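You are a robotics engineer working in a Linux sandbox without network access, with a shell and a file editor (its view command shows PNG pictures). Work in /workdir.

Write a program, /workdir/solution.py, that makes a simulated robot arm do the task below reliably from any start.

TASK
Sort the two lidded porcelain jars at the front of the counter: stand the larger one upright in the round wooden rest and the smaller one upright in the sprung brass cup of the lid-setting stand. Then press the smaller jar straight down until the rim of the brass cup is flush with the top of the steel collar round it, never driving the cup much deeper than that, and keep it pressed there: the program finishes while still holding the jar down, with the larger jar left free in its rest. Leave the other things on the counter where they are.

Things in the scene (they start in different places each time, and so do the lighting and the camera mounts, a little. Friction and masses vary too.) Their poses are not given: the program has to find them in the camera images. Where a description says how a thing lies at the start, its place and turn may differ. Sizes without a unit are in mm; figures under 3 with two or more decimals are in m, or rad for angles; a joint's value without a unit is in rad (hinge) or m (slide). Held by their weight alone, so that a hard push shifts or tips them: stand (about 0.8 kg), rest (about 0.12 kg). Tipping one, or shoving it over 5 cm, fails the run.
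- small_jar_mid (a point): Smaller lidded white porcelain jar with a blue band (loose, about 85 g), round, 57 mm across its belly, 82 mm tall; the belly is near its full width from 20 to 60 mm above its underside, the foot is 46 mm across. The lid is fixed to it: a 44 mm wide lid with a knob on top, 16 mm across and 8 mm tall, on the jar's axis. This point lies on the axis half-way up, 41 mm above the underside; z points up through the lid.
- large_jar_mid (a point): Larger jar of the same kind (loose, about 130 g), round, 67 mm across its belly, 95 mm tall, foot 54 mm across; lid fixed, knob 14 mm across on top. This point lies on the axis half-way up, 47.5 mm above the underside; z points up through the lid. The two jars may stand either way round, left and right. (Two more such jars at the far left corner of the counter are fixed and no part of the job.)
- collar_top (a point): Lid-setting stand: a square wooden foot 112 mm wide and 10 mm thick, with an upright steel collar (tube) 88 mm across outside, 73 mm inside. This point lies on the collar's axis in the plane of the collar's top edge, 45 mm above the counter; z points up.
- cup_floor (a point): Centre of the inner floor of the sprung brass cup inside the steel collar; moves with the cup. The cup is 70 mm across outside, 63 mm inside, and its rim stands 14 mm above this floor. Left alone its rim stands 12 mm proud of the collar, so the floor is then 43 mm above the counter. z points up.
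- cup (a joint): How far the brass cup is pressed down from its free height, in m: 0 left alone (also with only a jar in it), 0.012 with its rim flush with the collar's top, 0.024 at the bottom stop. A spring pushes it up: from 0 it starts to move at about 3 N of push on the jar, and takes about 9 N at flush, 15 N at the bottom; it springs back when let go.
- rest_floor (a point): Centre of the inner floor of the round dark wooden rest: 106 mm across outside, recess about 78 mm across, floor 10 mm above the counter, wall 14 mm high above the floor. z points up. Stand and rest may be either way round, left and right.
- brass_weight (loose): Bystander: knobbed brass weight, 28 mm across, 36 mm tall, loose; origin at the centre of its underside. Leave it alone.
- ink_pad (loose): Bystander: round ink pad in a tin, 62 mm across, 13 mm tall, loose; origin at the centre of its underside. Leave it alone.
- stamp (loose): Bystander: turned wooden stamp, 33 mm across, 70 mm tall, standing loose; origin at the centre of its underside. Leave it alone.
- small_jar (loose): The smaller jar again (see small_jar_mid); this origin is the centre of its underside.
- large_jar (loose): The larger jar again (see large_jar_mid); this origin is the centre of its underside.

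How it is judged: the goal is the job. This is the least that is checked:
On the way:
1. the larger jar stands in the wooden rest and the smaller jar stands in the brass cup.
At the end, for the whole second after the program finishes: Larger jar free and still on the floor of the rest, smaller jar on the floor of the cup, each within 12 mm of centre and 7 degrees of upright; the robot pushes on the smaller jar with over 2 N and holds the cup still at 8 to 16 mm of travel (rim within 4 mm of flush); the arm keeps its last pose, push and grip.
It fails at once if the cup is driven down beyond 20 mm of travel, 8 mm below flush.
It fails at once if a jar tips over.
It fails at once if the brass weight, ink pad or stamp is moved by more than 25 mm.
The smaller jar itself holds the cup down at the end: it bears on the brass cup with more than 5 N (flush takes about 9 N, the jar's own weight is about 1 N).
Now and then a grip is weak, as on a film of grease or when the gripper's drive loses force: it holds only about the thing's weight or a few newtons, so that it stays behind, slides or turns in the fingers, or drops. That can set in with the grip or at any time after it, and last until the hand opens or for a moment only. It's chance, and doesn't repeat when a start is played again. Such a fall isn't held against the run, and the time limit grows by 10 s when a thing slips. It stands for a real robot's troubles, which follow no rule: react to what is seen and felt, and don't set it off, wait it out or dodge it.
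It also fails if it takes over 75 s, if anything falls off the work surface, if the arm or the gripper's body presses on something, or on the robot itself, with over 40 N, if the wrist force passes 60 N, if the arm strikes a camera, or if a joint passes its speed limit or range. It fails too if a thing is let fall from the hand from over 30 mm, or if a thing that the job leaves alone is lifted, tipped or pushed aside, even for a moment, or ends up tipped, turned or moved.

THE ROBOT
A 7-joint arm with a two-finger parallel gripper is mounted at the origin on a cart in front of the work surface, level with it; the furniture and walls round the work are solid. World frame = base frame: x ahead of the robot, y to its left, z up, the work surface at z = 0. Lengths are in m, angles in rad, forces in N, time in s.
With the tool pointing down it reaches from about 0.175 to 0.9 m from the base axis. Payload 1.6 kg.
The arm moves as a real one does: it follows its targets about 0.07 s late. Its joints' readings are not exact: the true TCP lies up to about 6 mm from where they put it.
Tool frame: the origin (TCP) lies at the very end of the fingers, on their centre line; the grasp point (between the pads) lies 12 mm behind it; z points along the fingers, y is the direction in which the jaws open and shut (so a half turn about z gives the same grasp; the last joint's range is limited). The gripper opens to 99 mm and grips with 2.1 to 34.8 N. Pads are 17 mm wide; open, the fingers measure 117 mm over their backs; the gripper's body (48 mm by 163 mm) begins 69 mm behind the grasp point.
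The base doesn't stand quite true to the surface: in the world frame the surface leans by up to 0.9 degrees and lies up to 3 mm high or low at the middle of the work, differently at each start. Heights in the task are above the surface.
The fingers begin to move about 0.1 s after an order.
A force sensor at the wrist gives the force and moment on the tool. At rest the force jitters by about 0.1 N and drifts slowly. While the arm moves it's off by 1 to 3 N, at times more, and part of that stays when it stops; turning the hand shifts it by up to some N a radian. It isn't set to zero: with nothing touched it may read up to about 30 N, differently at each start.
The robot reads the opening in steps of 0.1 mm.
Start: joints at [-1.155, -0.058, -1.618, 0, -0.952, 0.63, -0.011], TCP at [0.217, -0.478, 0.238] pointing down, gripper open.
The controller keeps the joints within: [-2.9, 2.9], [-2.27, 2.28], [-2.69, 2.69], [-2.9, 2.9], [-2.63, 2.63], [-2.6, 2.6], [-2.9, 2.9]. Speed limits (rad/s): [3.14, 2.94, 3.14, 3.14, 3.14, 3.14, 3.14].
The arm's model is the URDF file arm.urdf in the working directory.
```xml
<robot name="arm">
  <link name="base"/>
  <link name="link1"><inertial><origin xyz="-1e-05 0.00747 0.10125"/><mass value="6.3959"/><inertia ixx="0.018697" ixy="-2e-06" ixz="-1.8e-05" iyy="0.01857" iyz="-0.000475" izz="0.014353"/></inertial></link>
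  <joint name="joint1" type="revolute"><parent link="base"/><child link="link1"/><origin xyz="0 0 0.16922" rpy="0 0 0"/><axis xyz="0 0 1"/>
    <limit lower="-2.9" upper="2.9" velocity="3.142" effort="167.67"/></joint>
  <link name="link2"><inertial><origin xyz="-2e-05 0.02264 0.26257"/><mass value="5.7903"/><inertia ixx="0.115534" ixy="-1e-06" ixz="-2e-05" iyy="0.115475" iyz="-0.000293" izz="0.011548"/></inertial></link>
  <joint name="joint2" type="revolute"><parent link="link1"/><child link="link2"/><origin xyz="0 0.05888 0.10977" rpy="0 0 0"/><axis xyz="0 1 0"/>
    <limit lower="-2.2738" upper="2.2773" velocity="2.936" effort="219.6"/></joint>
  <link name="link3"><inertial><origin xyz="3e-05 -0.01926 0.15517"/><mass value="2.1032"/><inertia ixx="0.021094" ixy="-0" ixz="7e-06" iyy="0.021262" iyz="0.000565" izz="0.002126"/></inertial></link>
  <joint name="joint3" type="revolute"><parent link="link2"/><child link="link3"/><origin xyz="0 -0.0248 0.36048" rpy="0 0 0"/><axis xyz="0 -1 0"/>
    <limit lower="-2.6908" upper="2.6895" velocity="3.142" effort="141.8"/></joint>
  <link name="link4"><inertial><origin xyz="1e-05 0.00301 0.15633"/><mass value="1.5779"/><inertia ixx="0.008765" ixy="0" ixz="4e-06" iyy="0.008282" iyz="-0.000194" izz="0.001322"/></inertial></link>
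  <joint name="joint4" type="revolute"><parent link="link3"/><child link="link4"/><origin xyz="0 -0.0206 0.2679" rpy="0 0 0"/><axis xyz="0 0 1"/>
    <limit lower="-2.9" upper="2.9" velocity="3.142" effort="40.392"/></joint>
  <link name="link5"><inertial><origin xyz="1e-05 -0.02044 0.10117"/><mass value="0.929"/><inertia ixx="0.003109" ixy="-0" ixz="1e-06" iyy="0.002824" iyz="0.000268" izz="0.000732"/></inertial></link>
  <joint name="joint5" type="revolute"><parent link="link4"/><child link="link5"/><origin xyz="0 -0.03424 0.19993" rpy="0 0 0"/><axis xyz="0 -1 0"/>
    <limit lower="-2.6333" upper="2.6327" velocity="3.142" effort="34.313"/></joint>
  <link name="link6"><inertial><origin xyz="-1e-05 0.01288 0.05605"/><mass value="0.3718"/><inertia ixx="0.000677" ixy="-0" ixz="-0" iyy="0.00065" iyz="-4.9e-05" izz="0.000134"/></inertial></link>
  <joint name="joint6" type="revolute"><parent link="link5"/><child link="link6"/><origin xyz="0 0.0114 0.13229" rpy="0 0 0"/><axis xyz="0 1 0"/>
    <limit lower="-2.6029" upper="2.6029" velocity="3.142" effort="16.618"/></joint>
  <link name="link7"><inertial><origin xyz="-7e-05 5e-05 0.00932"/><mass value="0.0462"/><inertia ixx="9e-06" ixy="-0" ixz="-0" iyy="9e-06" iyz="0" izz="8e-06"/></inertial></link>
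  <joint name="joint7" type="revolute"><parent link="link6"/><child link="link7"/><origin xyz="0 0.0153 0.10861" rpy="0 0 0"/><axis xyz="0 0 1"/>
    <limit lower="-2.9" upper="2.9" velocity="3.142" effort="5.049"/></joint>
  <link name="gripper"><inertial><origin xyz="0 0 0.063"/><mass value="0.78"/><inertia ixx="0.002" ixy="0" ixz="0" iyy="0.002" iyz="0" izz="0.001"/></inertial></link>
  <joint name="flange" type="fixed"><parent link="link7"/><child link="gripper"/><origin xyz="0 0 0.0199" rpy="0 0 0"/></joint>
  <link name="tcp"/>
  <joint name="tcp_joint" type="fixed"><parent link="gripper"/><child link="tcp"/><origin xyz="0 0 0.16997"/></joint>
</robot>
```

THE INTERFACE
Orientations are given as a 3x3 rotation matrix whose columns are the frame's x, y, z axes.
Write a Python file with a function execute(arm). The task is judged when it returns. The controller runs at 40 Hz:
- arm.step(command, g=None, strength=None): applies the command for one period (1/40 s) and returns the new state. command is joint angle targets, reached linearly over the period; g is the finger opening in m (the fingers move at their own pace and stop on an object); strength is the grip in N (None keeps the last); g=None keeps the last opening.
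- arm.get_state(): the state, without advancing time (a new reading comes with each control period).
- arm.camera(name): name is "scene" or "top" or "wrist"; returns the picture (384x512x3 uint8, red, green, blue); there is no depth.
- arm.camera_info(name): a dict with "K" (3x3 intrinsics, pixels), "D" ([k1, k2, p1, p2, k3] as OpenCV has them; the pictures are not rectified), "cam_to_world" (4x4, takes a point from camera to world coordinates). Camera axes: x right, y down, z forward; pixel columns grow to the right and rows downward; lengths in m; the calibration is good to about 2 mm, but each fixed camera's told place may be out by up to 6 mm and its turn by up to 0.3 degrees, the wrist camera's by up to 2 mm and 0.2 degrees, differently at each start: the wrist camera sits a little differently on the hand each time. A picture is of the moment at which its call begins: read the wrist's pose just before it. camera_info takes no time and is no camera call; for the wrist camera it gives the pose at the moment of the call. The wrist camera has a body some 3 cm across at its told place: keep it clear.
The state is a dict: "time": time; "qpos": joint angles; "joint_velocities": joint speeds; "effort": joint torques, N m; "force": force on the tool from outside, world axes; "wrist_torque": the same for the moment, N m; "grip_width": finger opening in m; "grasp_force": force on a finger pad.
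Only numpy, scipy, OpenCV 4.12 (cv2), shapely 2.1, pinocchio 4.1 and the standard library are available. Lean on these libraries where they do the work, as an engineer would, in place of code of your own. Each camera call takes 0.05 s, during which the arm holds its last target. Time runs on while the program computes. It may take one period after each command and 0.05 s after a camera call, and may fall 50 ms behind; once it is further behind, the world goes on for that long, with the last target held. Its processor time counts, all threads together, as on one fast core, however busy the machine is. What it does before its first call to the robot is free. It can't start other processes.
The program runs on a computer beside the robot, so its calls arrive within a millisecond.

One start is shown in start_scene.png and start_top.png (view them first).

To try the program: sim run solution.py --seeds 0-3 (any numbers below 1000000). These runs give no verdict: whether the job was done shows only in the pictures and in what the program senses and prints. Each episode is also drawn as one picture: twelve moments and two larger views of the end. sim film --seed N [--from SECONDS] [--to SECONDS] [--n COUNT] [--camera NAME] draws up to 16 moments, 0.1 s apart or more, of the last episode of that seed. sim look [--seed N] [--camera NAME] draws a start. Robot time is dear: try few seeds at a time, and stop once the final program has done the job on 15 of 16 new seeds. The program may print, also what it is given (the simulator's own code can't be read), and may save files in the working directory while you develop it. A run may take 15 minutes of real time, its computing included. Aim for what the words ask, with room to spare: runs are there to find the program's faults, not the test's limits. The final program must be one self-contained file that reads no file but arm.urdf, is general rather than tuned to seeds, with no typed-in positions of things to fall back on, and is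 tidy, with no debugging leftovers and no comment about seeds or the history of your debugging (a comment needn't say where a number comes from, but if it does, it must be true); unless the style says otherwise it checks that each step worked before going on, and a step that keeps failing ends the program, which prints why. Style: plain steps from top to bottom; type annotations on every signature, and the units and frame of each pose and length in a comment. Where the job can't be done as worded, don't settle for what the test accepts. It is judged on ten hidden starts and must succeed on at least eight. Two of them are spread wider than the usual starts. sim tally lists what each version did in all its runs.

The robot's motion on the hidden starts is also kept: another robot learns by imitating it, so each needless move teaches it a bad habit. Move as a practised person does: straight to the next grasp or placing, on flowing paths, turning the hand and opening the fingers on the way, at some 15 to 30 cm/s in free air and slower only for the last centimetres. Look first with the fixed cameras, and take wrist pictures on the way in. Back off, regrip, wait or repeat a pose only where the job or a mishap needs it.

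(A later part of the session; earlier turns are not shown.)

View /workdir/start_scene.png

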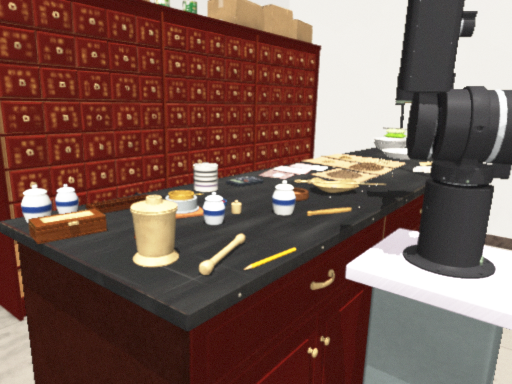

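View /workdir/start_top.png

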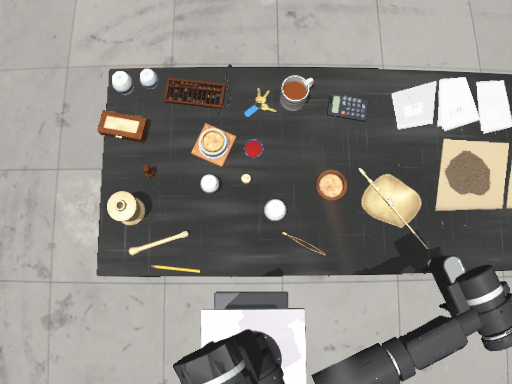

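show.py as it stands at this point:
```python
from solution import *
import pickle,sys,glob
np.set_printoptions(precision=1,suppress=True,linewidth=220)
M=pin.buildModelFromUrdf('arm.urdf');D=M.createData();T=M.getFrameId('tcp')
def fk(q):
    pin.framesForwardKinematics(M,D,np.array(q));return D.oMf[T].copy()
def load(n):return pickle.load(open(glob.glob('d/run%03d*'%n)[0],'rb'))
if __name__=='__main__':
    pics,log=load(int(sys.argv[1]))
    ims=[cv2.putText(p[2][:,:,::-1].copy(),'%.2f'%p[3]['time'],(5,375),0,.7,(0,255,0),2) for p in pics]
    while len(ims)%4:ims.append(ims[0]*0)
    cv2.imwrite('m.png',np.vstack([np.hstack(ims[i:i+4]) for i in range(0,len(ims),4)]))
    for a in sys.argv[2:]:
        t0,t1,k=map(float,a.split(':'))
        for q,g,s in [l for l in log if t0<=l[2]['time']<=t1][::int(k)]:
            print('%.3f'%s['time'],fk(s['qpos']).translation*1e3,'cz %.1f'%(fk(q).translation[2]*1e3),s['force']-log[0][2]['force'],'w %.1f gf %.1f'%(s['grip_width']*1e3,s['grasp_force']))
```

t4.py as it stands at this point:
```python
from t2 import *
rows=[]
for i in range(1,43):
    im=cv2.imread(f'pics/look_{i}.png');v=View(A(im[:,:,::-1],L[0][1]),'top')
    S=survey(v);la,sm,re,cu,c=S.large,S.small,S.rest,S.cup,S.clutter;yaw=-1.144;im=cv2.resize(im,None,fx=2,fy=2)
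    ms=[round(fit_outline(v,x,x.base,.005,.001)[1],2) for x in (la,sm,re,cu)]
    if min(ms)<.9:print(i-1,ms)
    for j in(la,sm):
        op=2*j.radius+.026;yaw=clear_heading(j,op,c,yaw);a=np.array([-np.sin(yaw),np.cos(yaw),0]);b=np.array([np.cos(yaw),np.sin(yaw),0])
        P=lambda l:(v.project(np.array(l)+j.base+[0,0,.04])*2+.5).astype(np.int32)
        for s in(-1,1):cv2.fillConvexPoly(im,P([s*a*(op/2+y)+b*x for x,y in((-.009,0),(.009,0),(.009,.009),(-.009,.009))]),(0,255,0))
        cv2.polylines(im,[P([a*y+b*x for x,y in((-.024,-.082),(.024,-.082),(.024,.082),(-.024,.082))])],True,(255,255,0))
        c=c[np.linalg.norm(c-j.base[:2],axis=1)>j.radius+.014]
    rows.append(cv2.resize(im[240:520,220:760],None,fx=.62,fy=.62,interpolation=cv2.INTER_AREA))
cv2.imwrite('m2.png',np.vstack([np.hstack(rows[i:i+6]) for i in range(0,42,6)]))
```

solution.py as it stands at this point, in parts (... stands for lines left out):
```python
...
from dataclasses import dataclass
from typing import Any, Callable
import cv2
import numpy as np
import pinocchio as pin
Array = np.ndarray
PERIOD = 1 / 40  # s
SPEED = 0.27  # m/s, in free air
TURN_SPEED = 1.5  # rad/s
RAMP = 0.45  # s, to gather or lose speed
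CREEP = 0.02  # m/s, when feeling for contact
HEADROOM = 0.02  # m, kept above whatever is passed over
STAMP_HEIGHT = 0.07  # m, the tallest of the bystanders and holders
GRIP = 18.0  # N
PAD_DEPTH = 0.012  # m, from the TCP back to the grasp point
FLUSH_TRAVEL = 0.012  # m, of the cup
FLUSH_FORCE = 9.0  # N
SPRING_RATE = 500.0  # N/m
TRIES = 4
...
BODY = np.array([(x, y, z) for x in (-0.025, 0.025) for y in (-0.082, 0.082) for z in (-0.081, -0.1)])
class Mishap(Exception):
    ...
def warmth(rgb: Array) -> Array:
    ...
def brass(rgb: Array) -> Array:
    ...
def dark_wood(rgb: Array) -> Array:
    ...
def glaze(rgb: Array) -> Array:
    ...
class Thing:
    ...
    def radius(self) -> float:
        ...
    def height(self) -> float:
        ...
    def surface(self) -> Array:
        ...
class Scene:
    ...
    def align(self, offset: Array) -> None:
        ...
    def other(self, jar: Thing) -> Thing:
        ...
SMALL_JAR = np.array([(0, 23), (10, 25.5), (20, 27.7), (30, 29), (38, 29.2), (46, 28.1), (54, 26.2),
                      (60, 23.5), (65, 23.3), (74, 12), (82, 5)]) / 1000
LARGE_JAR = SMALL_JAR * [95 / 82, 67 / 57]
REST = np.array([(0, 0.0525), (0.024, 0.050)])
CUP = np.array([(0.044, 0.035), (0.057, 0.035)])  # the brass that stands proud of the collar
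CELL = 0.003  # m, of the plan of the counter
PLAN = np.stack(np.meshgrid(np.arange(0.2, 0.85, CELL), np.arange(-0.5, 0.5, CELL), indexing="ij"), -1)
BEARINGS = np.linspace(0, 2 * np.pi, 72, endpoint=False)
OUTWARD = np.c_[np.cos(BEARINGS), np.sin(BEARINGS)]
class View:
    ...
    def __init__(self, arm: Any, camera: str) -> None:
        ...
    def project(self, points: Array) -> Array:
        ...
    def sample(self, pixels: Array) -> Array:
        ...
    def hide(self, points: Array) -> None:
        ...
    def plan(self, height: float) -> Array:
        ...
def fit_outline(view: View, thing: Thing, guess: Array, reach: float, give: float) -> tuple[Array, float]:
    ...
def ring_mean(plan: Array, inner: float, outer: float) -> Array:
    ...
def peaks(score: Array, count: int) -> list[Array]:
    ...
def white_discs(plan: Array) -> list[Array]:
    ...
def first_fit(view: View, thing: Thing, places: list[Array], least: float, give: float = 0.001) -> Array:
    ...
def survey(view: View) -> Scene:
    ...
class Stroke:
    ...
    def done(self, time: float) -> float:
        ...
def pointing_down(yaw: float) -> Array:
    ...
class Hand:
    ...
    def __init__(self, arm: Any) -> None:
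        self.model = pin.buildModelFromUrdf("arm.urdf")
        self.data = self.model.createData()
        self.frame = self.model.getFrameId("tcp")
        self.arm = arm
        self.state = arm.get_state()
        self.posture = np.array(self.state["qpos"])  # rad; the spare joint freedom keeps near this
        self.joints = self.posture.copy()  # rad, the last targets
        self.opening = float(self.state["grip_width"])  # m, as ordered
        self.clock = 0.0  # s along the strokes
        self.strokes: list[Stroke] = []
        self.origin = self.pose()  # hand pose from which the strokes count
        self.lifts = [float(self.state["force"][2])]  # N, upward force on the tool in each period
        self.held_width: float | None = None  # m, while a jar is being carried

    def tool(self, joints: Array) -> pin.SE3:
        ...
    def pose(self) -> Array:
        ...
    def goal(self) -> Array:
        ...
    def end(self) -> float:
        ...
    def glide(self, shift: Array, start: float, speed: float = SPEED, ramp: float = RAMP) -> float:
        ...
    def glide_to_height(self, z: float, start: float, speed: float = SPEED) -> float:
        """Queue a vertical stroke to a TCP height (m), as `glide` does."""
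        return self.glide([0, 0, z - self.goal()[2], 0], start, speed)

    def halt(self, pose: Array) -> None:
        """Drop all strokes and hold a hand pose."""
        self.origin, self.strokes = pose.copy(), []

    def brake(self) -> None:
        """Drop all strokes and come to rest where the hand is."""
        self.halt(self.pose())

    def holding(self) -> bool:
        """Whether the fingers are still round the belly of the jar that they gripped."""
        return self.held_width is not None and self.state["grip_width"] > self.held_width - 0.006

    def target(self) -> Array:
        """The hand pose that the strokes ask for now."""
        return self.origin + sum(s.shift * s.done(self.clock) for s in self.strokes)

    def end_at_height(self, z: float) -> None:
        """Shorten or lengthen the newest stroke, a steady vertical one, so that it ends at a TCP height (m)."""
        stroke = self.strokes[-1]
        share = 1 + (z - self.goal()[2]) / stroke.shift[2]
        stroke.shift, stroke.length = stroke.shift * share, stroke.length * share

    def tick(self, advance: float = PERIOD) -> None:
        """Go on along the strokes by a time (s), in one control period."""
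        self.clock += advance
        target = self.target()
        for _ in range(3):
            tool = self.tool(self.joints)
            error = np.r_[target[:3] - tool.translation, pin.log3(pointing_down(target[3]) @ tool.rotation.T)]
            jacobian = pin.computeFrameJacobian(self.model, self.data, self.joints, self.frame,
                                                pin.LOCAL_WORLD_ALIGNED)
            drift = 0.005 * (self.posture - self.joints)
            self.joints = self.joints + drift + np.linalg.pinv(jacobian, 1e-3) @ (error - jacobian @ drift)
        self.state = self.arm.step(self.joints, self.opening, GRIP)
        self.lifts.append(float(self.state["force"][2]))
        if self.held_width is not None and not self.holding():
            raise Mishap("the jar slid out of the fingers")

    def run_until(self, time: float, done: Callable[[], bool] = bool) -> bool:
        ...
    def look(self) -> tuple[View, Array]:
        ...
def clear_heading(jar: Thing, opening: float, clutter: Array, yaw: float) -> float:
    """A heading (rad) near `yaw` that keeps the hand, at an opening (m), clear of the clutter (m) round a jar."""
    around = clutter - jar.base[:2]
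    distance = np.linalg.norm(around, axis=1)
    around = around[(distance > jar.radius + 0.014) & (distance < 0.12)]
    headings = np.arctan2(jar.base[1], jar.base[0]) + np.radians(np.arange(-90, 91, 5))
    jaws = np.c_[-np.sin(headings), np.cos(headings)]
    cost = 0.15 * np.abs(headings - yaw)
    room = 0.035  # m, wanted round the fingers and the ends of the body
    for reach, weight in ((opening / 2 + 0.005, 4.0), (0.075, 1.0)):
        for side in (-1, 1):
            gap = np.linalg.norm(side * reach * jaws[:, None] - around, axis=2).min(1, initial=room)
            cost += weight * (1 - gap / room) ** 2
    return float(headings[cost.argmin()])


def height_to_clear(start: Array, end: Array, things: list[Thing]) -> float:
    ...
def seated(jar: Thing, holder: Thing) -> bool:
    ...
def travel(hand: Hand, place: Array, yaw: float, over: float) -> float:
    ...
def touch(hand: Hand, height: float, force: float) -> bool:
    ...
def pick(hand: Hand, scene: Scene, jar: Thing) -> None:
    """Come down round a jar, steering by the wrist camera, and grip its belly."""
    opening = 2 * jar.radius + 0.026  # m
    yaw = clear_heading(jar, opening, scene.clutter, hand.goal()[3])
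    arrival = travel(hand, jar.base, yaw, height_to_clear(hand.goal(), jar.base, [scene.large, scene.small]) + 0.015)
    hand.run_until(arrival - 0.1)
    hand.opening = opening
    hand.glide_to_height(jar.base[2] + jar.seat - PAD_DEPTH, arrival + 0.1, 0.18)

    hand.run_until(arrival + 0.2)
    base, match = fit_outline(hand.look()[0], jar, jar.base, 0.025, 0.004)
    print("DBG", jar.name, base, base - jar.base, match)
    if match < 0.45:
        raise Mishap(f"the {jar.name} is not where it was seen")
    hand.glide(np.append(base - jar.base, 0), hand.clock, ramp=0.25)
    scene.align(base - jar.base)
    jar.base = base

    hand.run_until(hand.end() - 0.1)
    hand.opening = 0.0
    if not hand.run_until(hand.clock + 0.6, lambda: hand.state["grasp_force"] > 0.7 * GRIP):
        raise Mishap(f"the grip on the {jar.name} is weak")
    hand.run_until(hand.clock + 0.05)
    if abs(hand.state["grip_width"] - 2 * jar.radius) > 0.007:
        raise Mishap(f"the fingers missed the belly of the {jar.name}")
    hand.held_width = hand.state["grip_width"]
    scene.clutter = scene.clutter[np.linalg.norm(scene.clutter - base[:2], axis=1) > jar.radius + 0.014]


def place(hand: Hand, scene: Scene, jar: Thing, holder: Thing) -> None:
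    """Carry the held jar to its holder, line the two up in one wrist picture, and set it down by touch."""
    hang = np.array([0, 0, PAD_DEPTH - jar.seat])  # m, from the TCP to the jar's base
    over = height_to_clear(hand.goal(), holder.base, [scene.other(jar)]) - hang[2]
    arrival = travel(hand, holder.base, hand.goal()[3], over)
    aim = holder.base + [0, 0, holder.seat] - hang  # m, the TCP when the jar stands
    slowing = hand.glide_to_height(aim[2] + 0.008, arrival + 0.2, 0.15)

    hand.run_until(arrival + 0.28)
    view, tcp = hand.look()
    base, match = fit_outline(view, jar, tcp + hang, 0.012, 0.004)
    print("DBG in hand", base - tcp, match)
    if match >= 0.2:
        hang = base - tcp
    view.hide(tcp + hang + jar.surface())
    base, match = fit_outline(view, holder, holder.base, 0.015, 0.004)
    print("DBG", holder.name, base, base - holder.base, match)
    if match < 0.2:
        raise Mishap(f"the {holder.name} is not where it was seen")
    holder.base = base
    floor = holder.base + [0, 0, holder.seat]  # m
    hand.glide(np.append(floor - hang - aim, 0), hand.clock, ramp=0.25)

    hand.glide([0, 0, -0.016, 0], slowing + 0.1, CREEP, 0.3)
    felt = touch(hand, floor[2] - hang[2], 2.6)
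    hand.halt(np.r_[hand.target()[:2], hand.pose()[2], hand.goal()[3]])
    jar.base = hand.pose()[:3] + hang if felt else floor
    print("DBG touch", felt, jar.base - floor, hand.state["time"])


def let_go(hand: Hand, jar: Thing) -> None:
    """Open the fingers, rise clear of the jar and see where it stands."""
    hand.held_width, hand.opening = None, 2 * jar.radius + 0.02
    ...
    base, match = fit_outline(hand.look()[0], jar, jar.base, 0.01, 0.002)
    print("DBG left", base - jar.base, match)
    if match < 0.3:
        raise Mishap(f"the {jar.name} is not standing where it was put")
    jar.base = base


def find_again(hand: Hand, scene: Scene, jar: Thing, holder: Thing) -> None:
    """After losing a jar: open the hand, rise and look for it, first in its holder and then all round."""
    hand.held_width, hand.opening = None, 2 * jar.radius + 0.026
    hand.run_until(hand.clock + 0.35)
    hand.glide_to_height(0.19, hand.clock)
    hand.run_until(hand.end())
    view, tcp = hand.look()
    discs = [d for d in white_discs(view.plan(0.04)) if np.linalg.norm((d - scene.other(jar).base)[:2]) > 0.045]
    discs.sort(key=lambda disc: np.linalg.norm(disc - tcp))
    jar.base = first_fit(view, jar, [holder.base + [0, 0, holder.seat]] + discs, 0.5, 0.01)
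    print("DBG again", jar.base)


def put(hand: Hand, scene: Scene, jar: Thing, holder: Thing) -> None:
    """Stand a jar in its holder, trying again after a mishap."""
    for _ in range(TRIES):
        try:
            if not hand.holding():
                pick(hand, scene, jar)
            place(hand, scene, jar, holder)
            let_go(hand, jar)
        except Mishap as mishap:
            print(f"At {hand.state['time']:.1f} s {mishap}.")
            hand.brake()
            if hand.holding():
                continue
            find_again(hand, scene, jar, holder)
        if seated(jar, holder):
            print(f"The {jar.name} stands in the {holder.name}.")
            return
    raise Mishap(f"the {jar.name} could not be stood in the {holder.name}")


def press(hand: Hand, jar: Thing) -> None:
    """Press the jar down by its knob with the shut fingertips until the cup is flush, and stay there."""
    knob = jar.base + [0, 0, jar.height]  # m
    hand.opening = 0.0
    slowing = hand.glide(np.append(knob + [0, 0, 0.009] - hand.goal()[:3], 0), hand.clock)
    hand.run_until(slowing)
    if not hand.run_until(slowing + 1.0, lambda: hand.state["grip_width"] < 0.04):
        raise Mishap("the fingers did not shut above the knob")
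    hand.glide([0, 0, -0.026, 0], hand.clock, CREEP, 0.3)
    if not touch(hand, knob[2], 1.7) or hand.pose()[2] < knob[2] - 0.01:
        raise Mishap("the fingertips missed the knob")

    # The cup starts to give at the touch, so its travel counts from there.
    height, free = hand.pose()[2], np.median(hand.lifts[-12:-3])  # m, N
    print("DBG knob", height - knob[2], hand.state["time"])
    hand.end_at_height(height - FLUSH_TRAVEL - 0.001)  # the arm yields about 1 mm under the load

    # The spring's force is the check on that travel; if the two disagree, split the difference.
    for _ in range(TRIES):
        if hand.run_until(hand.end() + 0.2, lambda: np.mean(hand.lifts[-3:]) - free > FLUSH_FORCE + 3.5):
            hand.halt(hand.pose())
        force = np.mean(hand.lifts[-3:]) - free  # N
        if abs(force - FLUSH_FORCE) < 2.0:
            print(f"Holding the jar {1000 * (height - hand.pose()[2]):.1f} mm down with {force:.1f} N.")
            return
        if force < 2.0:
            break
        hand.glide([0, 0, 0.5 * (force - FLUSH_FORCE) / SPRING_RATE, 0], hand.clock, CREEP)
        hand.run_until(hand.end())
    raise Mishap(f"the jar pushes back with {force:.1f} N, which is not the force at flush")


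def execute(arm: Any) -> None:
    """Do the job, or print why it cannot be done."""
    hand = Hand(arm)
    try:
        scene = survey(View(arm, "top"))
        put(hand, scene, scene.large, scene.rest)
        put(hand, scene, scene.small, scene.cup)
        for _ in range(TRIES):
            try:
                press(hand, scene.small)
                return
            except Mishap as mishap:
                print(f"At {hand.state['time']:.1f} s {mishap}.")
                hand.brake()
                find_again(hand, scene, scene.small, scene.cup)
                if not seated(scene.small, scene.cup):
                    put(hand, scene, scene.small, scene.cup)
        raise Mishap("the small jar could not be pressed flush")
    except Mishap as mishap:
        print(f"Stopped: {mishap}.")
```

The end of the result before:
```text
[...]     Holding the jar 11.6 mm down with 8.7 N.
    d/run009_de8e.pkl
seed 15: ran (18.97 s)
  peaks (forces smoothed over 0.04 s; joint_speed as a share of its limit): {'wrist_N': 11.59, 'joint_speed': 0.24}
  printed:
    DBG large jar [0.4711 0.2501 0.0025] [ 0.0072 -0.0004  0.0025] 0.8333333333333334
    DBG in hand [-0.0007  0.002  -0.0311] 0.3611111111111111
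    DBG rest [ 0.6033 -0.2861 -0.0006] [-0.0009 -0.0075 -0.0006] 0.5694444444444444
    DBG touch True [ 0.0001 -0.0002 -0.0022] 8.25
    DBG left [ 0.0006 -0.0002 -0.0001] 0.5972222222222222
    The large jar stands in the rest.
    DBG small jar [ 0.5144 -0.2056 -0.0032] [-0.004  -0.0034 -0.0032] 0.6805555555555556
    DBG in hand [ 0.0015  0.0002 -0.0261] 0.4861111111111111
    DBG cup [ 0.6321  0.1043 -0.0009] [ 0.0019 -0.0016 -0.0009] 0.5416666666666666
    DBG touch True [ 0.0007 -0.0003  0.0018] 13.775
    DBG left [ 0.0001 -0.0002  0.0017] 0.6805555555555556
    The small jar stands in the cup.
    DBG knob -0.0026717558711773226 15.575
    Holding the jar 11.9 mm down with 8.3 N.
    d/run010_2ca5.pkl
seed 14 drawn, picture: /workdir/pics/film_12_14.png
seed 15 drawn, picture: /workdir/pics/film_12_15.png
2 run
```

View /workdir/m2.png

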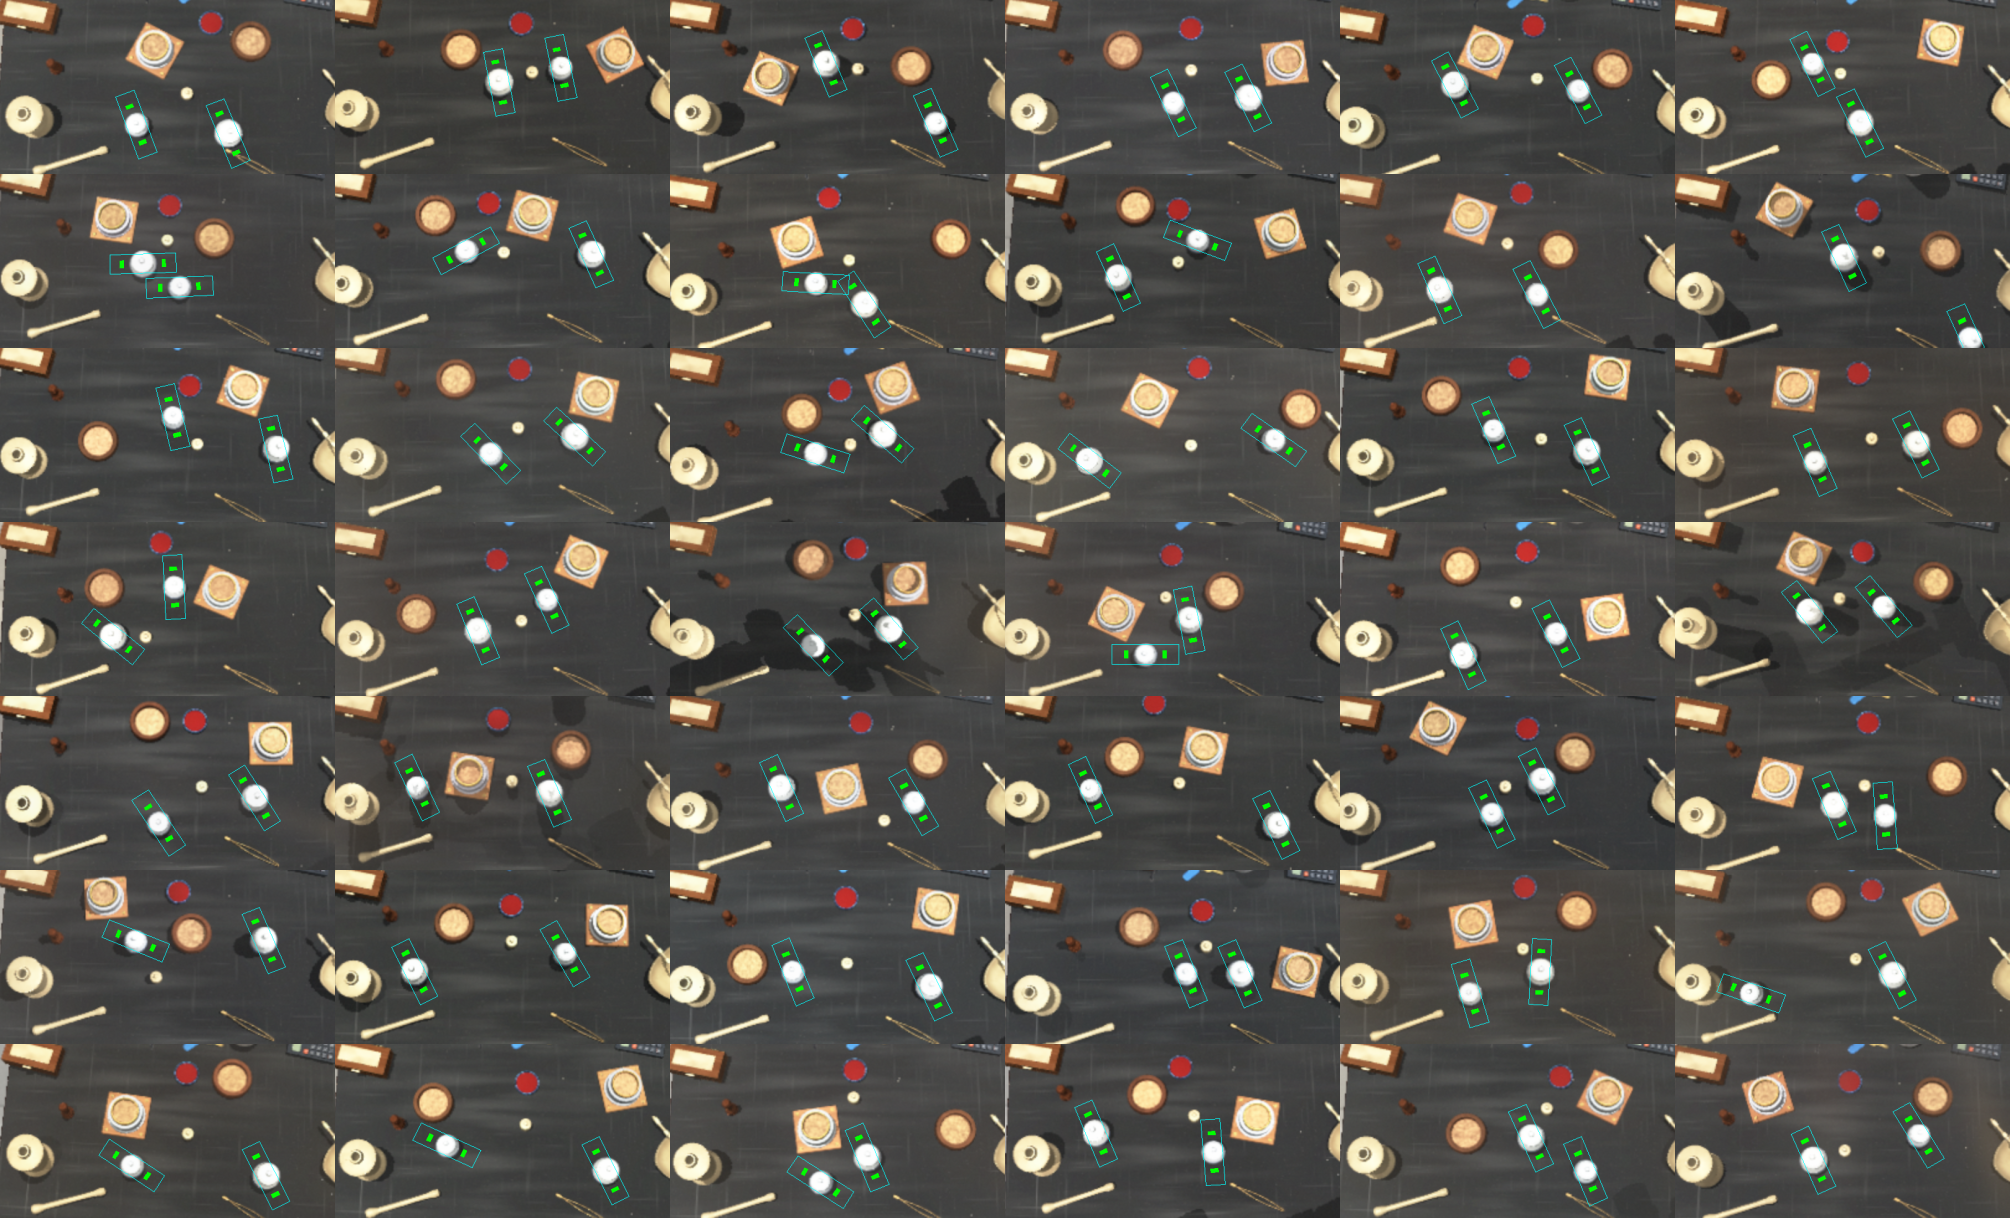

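```bash
cd /workdir; python3 - <<'E'
s=open('solution.py').read()
def rep(a,b):
    global s
    assert s.count(a)==1,a
    s=s.replace(a,b)
rep("np.arctan2(jar.base[1], jar.base[0]) + np.radians(np.arange(-90, 91, 5))","np.radians(np.arange(-110, 111, 5))  # the last joint reaches these all over the counter")
rep('''    jar.base = hand.pose()[:3] + hang if felt else floor
    print("DBG touch", felt, jar.base - floor, hand.state["time"])
''','''    jar.base = hand.pose()[:3] + hang
    print("DBG touch", felt, jar.base - floor, hand.state["time"])
    if felt:
        holder.base[2] = jar.base[2] - holder.seat
    else:  # a weak grip gives way before the floor is felt
        jar.base[2] = floor[2]
''')
open('solution.py','w').write(s)
from show import *
for n in range(11):
    p,l=load(n);w=np.array([s['grip_width'] for q,g,s in l]);f=np.array([s['grasp_force'] for q,g,s in l]);g=np.array([g if g is not None else 1 for q,g,s in l])
    m=(g==0)&(f>5)&(w>.05);print(n,np.unique((w[m]*1e3).round(1)),np.percentile(f[m],[0,5,50]))
E
python3 t4.py
python3 - <<'E'
w=open('/workdir/wrap.txt').read()
w=w.replace("    class R:\n","    F=dict(n=0,t=None,held=False,on=False);PLAN_=FAULTS\n    class R:\n")
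w=w.replace("            st=arm.step(q,g,strength);","""            s0=arm.get_state()
            if g==0 and s0['grasp_force']>10 and not F['held']:F.update(held=True,n=F['n']+1,t=s0['time'])
            if g:F.update(held=False)
            if F['held'] and F['n'] in PLAN_ and s0['time']>F['t']+PLAN_[F['n']][0]:
                d,kind=PLAN_[F['n']]
                if kind=='weak':strength=2.1
                elif s0['time']<F['t']+d+kind:g=s0['grip_width']*0+F.setdefault(('w',F['n']),s0['grip_width'])+.002
            st=arm.step(q,g,strength);""")
open('/workdir/wrapf.txt','w').write(w)
E
cat > devf.sh <<'E'
(cat solution.py; echo "FAULTS=$2"; cat wrapf.txt) > devf.py; sim run devf.py --seeds $1
E
sh devf.sh 6 "{1:(0.05,0.3),3:(0.15,0.25)}"; sh devf.sh 7 "{1:(0.9,0.2),3:(0.9,0.2)}"
```

```text
0 [56.5 65.5] [25. 25. 25.]
1 [56.3 65.3] [18. 18. 18.]
2 [56.7 65.6 65.8] [15.1 18.  18. ]
3 [56.2 56.3 65.6 65.7] [13.4 18.  18. ]
4 [56.6 56.7 65.2 65.5] [ 5.8 18.  18. ]
5 [56.5 65.9 66. ] [18. 18. 18.]
6 [56.3 56.4 65.5 65.6] [10.3 18.  18. ]
7 [56.6 65.4 65.6] [ 8.4 18.  18. ]
8 [56.3 56.4 65.3 65.5] [ 5.3 18.  18. ]
9 [56.2 56.3 65.9 66. ] [17.8 18.  18. ]
10 [56.4 66.1] [18. 18. 18.]
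21 [0.96, 1.0, 0.83, 1.0]
41 [1.0, 1.0, 0.89, 1.0]
seed 6: ran (23.6 s)
  peaks (forces smoothed over 0.04 s; joint_speed as a share of its limit): {'wrist_N': 13.42, 'joint_speed': 0.28}
  printed:
    DBG large jar [0.5114 0.0934 0.0027] [0.003  0.0015 0.0027] 0.9861111111111112
    At 4.2 s the jar slid out of the fingers.
    DBG again [0.5111 0.093  0.0017]
    DBG large jar [0.5106 0.0935 0.0011] [-0.0005  0.0005 -0.0006] 1.0
    DBG in hand [-0.0014  0.0006 -0.0281] 0.4583333333333333
    DBG rest [ 0.588  -0.0881  0.0044] [-0.0016 -0.002   0.0044] 0.625
    DBG touch True [ 0.0004 -0.     -0.0013] 9.8
    DBG left [ 0.001   0.     -0.0024] 0.7361111111111112
    The large jar stands in the rest.
    DBG small jar [ 0.4543 -0.0012  0.0043] [-0.0003 -0.0011  0.0043] 1.0
    At 13.3 s the jar slid out of the fingers.
    DBG again [ 0.4533 -0.0021  0.007 ]
    DBG small jar [ 0.4528 -0.0012  0.0046] [-0.0005  0.0009 -0.0023] 1.0
    DBG in hand [-0.0012  0.0016 -0.0261] 0.4722222222222222
    DBG cup [0.6328 0.1748 0.0022] [ 0.0015 -0.0009  0.0022] 0.5416666666666666
    DBG touch True [ 0.0005 -0.      0.0012] 18.6
    DBG left [ 0.0005  0.0002 -0.0016] 0.6666666666666666
    The small jar stands in the cup.
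    DBG knob 0.0010569700935964543 20.2
    Holding the jar 11.8 mm down with 8.4 N.
    d/run011_8064.pkl
seed 6 drawn, picture: /workdir/pics/film_13_6.png
1 run
seed 7: ran (7.82 s)
  peaks (forces smoothed over 0.04 s; joint_speed as a share of its limit): {'wrist_N': 3.92, 'joint_speed': 0.17}
  printed:
    DBG large jar [ 0.5321 -0.2057 -0.0034] [ 0.0002 -0.0021 -0.0034] 0.9861111111111112
    At 4.2 s the jar slid out of the fingers.
    Stopped: cannot see the large jar standing anywhere.
    d/run012_f2e8.pkl
seed 7 drawn, picture: /workdir/pics/film_14_7.png
1 run
```

```bash
cd /workdir; python3 show.py 12 3.7:5:1; sim film --seed 7 --from 3.8 --to 6 --n 12
```

View /workdir/m.png

```text
3.700 [ 539.4 -189.3  131.7] cz 131.4 [ 0.5 -1.2 -0.8] w 64.9 gf 18.0
3.725 [ 540.5 -184.6  133.2] cz 132.2 [-0.5 -0.6 -0.2] w 64.9 gf 18.0
3.750 [ 541.7 -179.3  134.2] cz 132.7 [-0.7 -0.8  0.2] w 64.9 gf 18.0
3.775 [ 543.  -173.7  134.8] cz 132.9 [-0.4 -0.4 -1.1] w 64.9 gf 18.0
3.800 [ 544.4 -167.6  135. ] cz 133.0 [-0.4 -0.  -1. ] w 64.9 gf 18.0
3.825 [ 546.  -161.3  135. ] cz 133.0 [-0.3 -0.2 -1. ] w 64.9 gf 18.0
3.850 [ 547.7 -154.8  135. ] cz 133.0 [-0.7 -0.9 -0.3] w 64.9 gf 18.0
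3.875 [ 549.4 -148.2  134.8] cz 133.0 [-0.2 -0.4 -0.5] w 64.9 gf 18.0
3.900 [ 551.1 -141.5  134.5] cz 133.0 [-1.5 -1.1 -0.3] w 64.9 gf 18.0
3.925 [ 552.7 -134.7  134.3] cz 133.0 [-1.3 -2.1 -0.8] w 64.9 gf 18.0
3.950 [ 554.3 -128.   134. ] cz 133.0 [-0.3 -1.7 -0.2] w 65.7 gf 0.3
3.975 [ 556.  -121.4  133.9] cz 133.0 [ 0.7 -1.  -0.2] w 66.2 gf 0.0
4.000 [ 557.7 -114.8  133.8] cz 133.0 [ 0.7 -0.3 -0.2] w 66.5 gf 0.0
4.025 [ 559.5 -108.2  133.8] cz 133.0 [ 0.7  0.1 -1. ] w 66.7 gf 0.0
4.050 [ 561.4 -101.7  133.8] cz 133.0 [ 1.   1.1 -0.9] w 66.8 gf 0.0
4.075 [563.3 -95.2 133.9] cz 133.0 [-0.   0.2 -1.5] w 66.8 gf 0.0
4.100 [565.2 -88.7 133.9] cz 133.0 [-0.7 -0.8 -0.6] w 66.9 gf 0.0
4.125 [567.1 -82.2 133.9] cz 133.0 [-1.2 -2.6 -0.6] w 66.9 gf 0.0
4.150 [569.  -75.7 134. ] cz 133.0 [-1.5 -1.8  0.3] w 64.9 gf 0.0
4.175 [570.9 -69.2 134. ] cz 133.0 [-0.5 -1.3  0.6] w 61.0 gf 0.0
4.200 [572.7 -62.7 134. ] cz 133.0 [-0.3 -1.5 -0. ] w 56.0 gf 0.0
4.225 [574.6 -56.3 134. ] cz 134.0 [0.4 1.2 0.1] w 50.2 gf 0.0
4.250 [575.9 -52.1 134. ] cz 134.0 [ 2.3  6.  -0.6] w 44.1 gf 0.0
4.275 [575.8 -52.1 133.8] cz 134.0 [ 0.9  2.8 -0.6] w 37.8 gf 0.0
4.300 [575.1 -54.5 133.8] cz 134.0 [-0.1  0.4  0.1] w 31.2 gf 0.0
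4.325 [574.1 -57.4 133.8] cz 134.0 [-0.5 -0.5  0. ] w 33.2 gf 0.0
4.350 [573.3 -59.8 133.9] cz 134.0 [-0.4 -0.9 -0. ] w 37.0 gf 0.0
4.375 [572.8 -61.5 134.1] cz 134.0 [ 0.2 -0.7 -0. ] w 42.1 gf 0.0
4.400 [572.5 -62.6 134.3] cz 134.0 [ 0.1 -0.9 -0.2] w 47.8 gf 0.0
4.425 [572.4 -63.2 134.5] cz 134.0 [ 0.3 -0.7  0.2] w 54.0 gf 0.0
4.450 [572.4 -63.6 134.7] cz 134.0 [ 0.2  0.2 -0.2] w 60.4 gf 0.0
4.475 [572.5 -63.9 134.8] cz 134.0 [ 0.2 -0.  -0.1] w 66.9 gf 0.0
4.500 [572.5 -64.  134.8] cz 134.0 [ 0.   0.  -0.2] w 73.5 gf 0.0
4.525 [572.5 -64.  134.8] cz 134.0 [ 0.1  0.  -0.1] w 80.2 gf 0.0
4.550 [572.5 -64.  134.8] cz 134.0 [ 0.1  0.2 -0.1] w 86.0 gf 0.0
4.575 [572.5 -64.  134.7] cz 134.0 [ 0.1  0.2 -0. ] w 89.5 gf 0.0
4.600 [572.5 -64.  134.7] cz 134.1 [ 0.1  0.1 -0.1] w 91.6 gf 0.0
4.625 [572.5 -64.  134.7] cz 134.4 [-0.1  0.2 -0.1] w 92.9 gf 0.0
4.650 [572.5 -64.  134.6] cz 134.8 [ 0.   0.  -0.1] w 93.6 gf 0.0
4.675 [572.5 -64.  134.6] cz 135.6 [ 0.1  0.1 -0.1] w 94.0 gf 0.0
4.700 [572.5 -63.9 134.7] cz 136.7 [ 0.3 -0.  -0.1] w 94.3 gf 0.0
4.725 [572.3 -63.9 134.9] cz 138.2 [ 0.4  0.  -0.2] w 94.4 gf 0.0
4.750 [572.  -63.8 135.4] cz 140.1 [ 0.1  0.2 -0.7] w 94.5 gf 0.0
4.775 [571.7 -63.7 136.3] cz 142.5 [-0.2  0.4 -0.8] w 94.5 gf 0.0
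4.800 [571.5 -63.6 137.6] cz 145.3 [-0.5  0.2 -0.2] w 94.6 gf 0.0
4.825 [571.3 -63.5 139.5] cz 148.6 [-0.8  0.1 -1. ] w 94.6 gf 0.0
4.850 [571.3 -63.4 142. ] cz 152.2 [-0.5 -0.1 -1.4] w 94.6 gf 0.0
4.875 [571.3 -63.3 145. ] cz 156.2 [-0.8 -0.3 -1.4] w 94.6 gf 0.0
4.900 [571.4 -63.2 148.6] cz 160.3 [-0.8 -0.6 -0.8] w 94.6 gf 0.0
4.925 [571.6 -63.2 152.7] cz 164.5 [-0.6 -0.6 -0.4] w 94.6 gf 0.0
4.950 [571.9 -63.1 157.1] cz 168.6 [-0.  -0.3 -0.2] w 94.6 gf 0.0
4.975 [572.2 -63.1 161.8] cz 172.5 [0.5 0.5 0.6] w 94.6 gf 0.0
5.000 [572.6 -63.1 166.6] cz 176.1 [0.2 0.4 0.9] w 94.6 gf 0.0
picture: /workdir/pics/part_0_7.png
```

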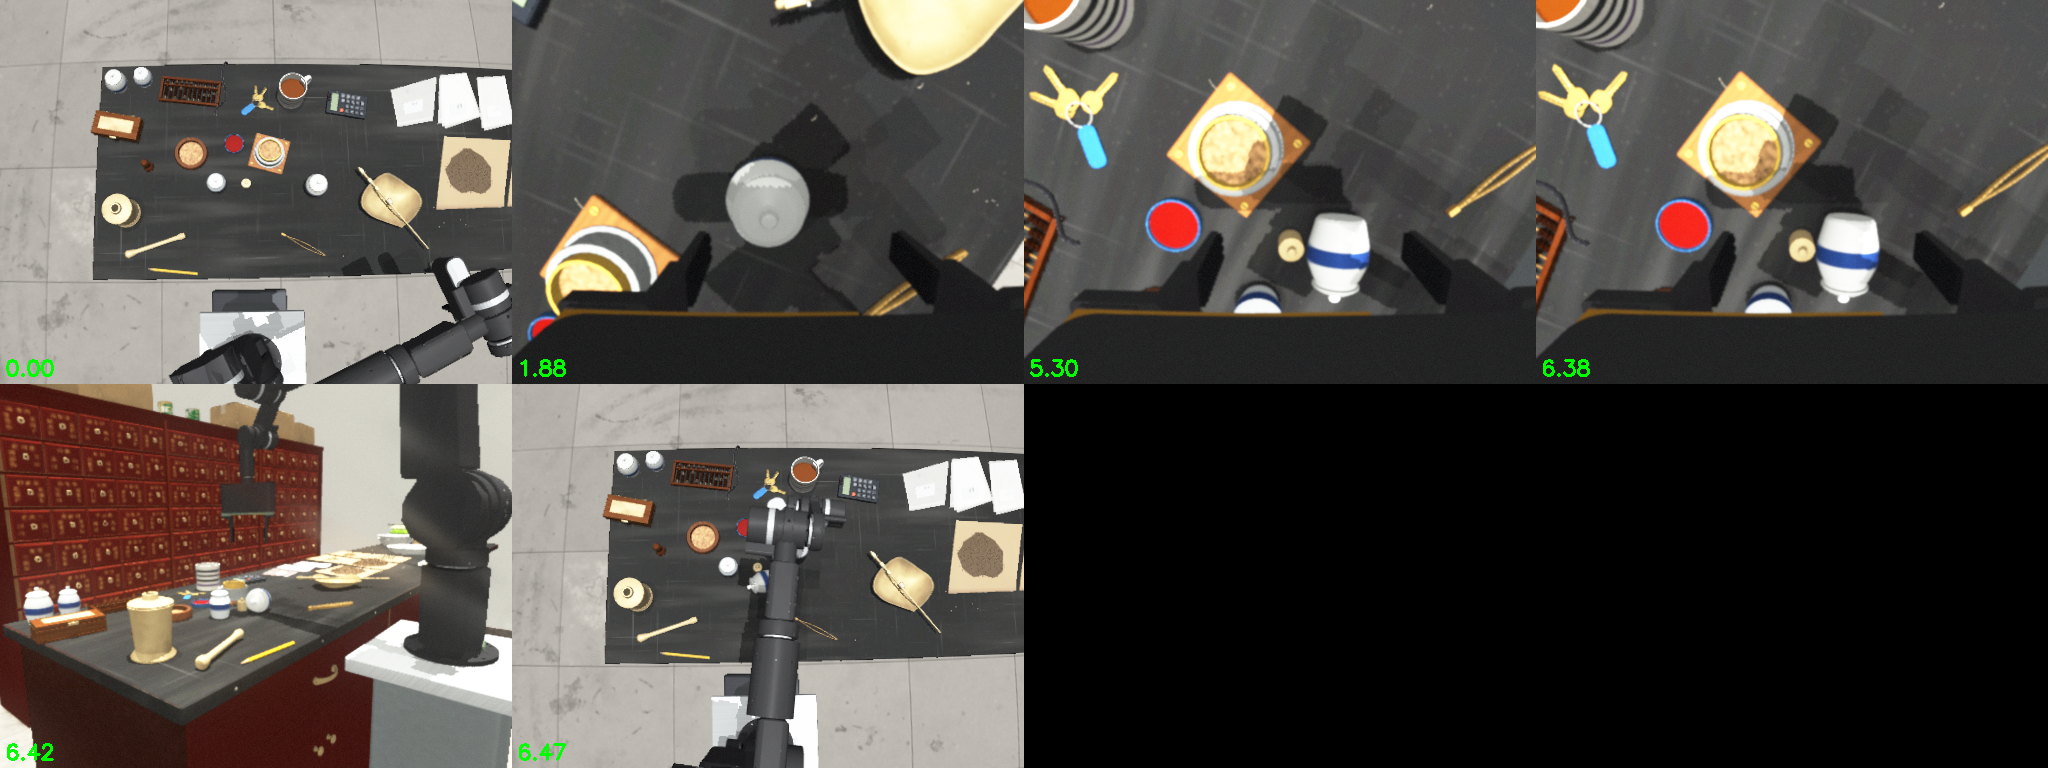

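```bash
cd /workdir; python3 - <<'E'
s=open('solution.py').read()
def rep(a,b):
    global s
    assert s.count(a)==1,a
    s=s.replace(a,b)
a=s.index('    def brake(');b=s.index('    def end_at_height')
s=s[:a]+'''    def brake(self) -> None:
        """Drop all strokes and come to rest smoothly, but sink no further."""
        pose = self.target(self.clock)
        velocity = (pose - self.target(self.clock - PERIOD)) / PERIOD
        if velocity[2] < 0:
            pose[2], velocity[2] = self.pose()[2], 0.0
        ramp = 0.2  # s
        self.origin = pose - velocity * ramp / 2
        self.strokes = [Stroke(velocity * ramp, self.clock - ramp, ramp, ramp)]

    def target(self, time: float) -> Array:
        """The hand pose that the strokes ask for at a time (s)."""
        return self.origin + sum(s.shift * s.done(time) for s in self.strokes)

'''+s[b:]
a=s.index('    def halt(');b=s.index('    def brake(')
s=s[:a]+s[b:]
rep("target = self.target()","target = self.target(self.clock)")
rep('''        if self.held_width is not None and not self.holding():
            raise Mishap("the jar slid out of the fingers")
''','''        if self.held_width is not None and (self.state["grip_width"] < self.held_width - 0.0015
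                                            or self.state["grasp_force"] < 0.05):
            raise Mishap("the jar slipped")
''')
rep('''while a jar is being carried
''','''while a jar is being carried
        self.hang = np.zeros(3)  # m, from the TCP to the base of that jar
''')
rep('''    hand.held_width = hand.state["grip_width"]
''','''    hand.held_width, hand.hang = hand.state["grip_width"], np.array([0, 0, PAD_DEPTH - jar.seat])
''')
rep('''    hang = np.array([0, 0, PAD_DEPTH - jar.seat])  # m, from the TCP to the jar's base
''','''    hang = hand.hang
''')
rep("    hand.halt(np.r_[hand.target()[:2], hand.pose()[2], hand.goal()[3]])\n","    hand.brake()\n")
rep("hand.halt(hand.pose())","hand.brake()")
rep('''def find_again(''','''def still_carried(hand: Hand, jar: Thing, holder: Thing) -> bool:
    """After a mishap: whether the jar still hangs in the fingers, too high to be let go. If so, note how it hangs."""
    if hand.held_width is None:
        return False
    hand.held_width = None
    hand.run_until(hand.clock + 0.3)
    if hand.state["grip_width"] < 0.01 or hand.state["grasp_force"] < 0.05:
        return False
    view, tcp = hand.look()
    fits = [fit_outline(view, jar, tcp - [0, 0, depth], 0.01, 0.006) for depth in np.arange(0.02, jar.height, 0.012)]
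    base, match = max(fits, key=lambda fit: fit[1])
    print("DBG carried", base - tcp, match, hand.state["grip_width"])
    if match >= 0.25:
        hand.hang = base - tcp
    jar.base = tcp + hand.hang
    over_holder = np.linalg.norm((jar.base - holder.base)[:2]) < 0.01
    if jar.base[2] - (holder.base[2] + holder.seat if over_holder else 0.0) < 0.01:
        return False
    hand.held_width = hand.state["grip_width"]
    return True


def find_again(''')
rep("if not hand.holding():","if hand.held_width is None:")
rep("if hand.holding():","if still_carried(hand, jar, holder):")
rep("TRIES = 4","TRIES = 5")
open('solution.py','w').write(s)
E
sh devf.sh 8 "{1:(0.9,0.04),2:(0.8,0.06)}"; sh devf.sh 9 "{1:(0.3,'weak'),2:(0.1,'weak')}"
```

```text
seed 8: ran (17.82 s)
  peaks (forces smoothed over 0.04 s; joint_speed as a share of its limit): {'wrist_N': 8.86, 'joint_speed': 0.24}
  printed:
    DBG large jar [ 0.4295 -0.0335  0.0001] [0.0056 0.0015 0.0002] 0.9861111111111112
    DBG in hand [ 0.001   0.0012 -0.0319] 0.3472222222222222
    DBG rest [ 0.5959 -0.2676  0.0021] [-0.001  -0.0024  0.0021] 0.625
    DBG touch True [ 0.0005 -0.0003  0.0032] 5.925
    DBG left [ 0.0031  0.0013 -0.0045] 0.5
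    The large jar stands in the rest.
    DBG small jar [ 0.4837  0.0853 -0.    ] [-0.0013 -0.     -0.    ] 1.0
    At 10.6 s the jar slipped.
    DBG carried [-0.0021  0.     -0.0362] 0.5138888888888888 0.056263999999999995
    DBG in hand [-0.0019  0.     -0.0354] 0.4861111111111111
    DBG cup [ 0.5997  0.1346 -0.0003] [ 0.0011  0.0001 -0.0003] 0.5555555555555556
    DBG touch True [-0.0017  0.0001 -0.0009] 12.8
    DBG left [ 0.0005 -0.0003  0.0001] 0.6805555555555556
    The small jar stands in the cup.
    DBG knob 0.0008663083427427332 14.425
    Holding the jar 11.9 mm down with 8.7 N.
    d/run013_d9b7.pkl
seed 8 drawn, picture: /workdir/pics/film_15_8.png
1 run
seed 9: ran (16.92 s)
  peaks (forces smoothed over 0.04 s; joint_speed as a share of its limit): {'wrist_N': 9.88, 'joint_speed': 0.22}
  printed:
    DBG large jar [ 0.4854  0.189  -0.0033] [-0.0036 -0.0016 -0.0033] 0.8888888888888888
    DBG in hand [-0.0018  0.0002 -0.0289] 0.3888888888888889
    DBG rest [ 0.6838  0.153  -0.0005] [ 0.0015 -0.0024 -0.0005] 0.5972222222222222
    DBG touch True [ 0.0002 -0.     -0.0024] 6.7
    DBG left [ 0.0013 -0.0002 -0.0001] 0.6388888888888888
    The large jar stands in the rest.
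    DBG small jar [ 0.5821 -0.0125  0.0045] [ 0.0001 -0.0043  0.0045] 1.0
    DBG in hand [-0.001   0.0028 -0.0284] 0.4305555555555556
    DBG cup [ 0.6114 -0.2279 -0.0003] [ 0.0009 -0.0051 -0.0002] 0.6388888888888888
    DBG touch True [-0.0007  0.0004  0.0034] 11.8
    DBG left [ 0.0011 -0.     -0.0019] 0.6111111111111112
    The small jar stands in the cup.
    DBG knob -0.001117805998781335 13.525
    Holding the jar 11.7 mm down with 8.8 N.
    d/run014_b78f.pkl
seed 9 drawn, picture: /workdir/pics/film_16_9.png
1 run
```

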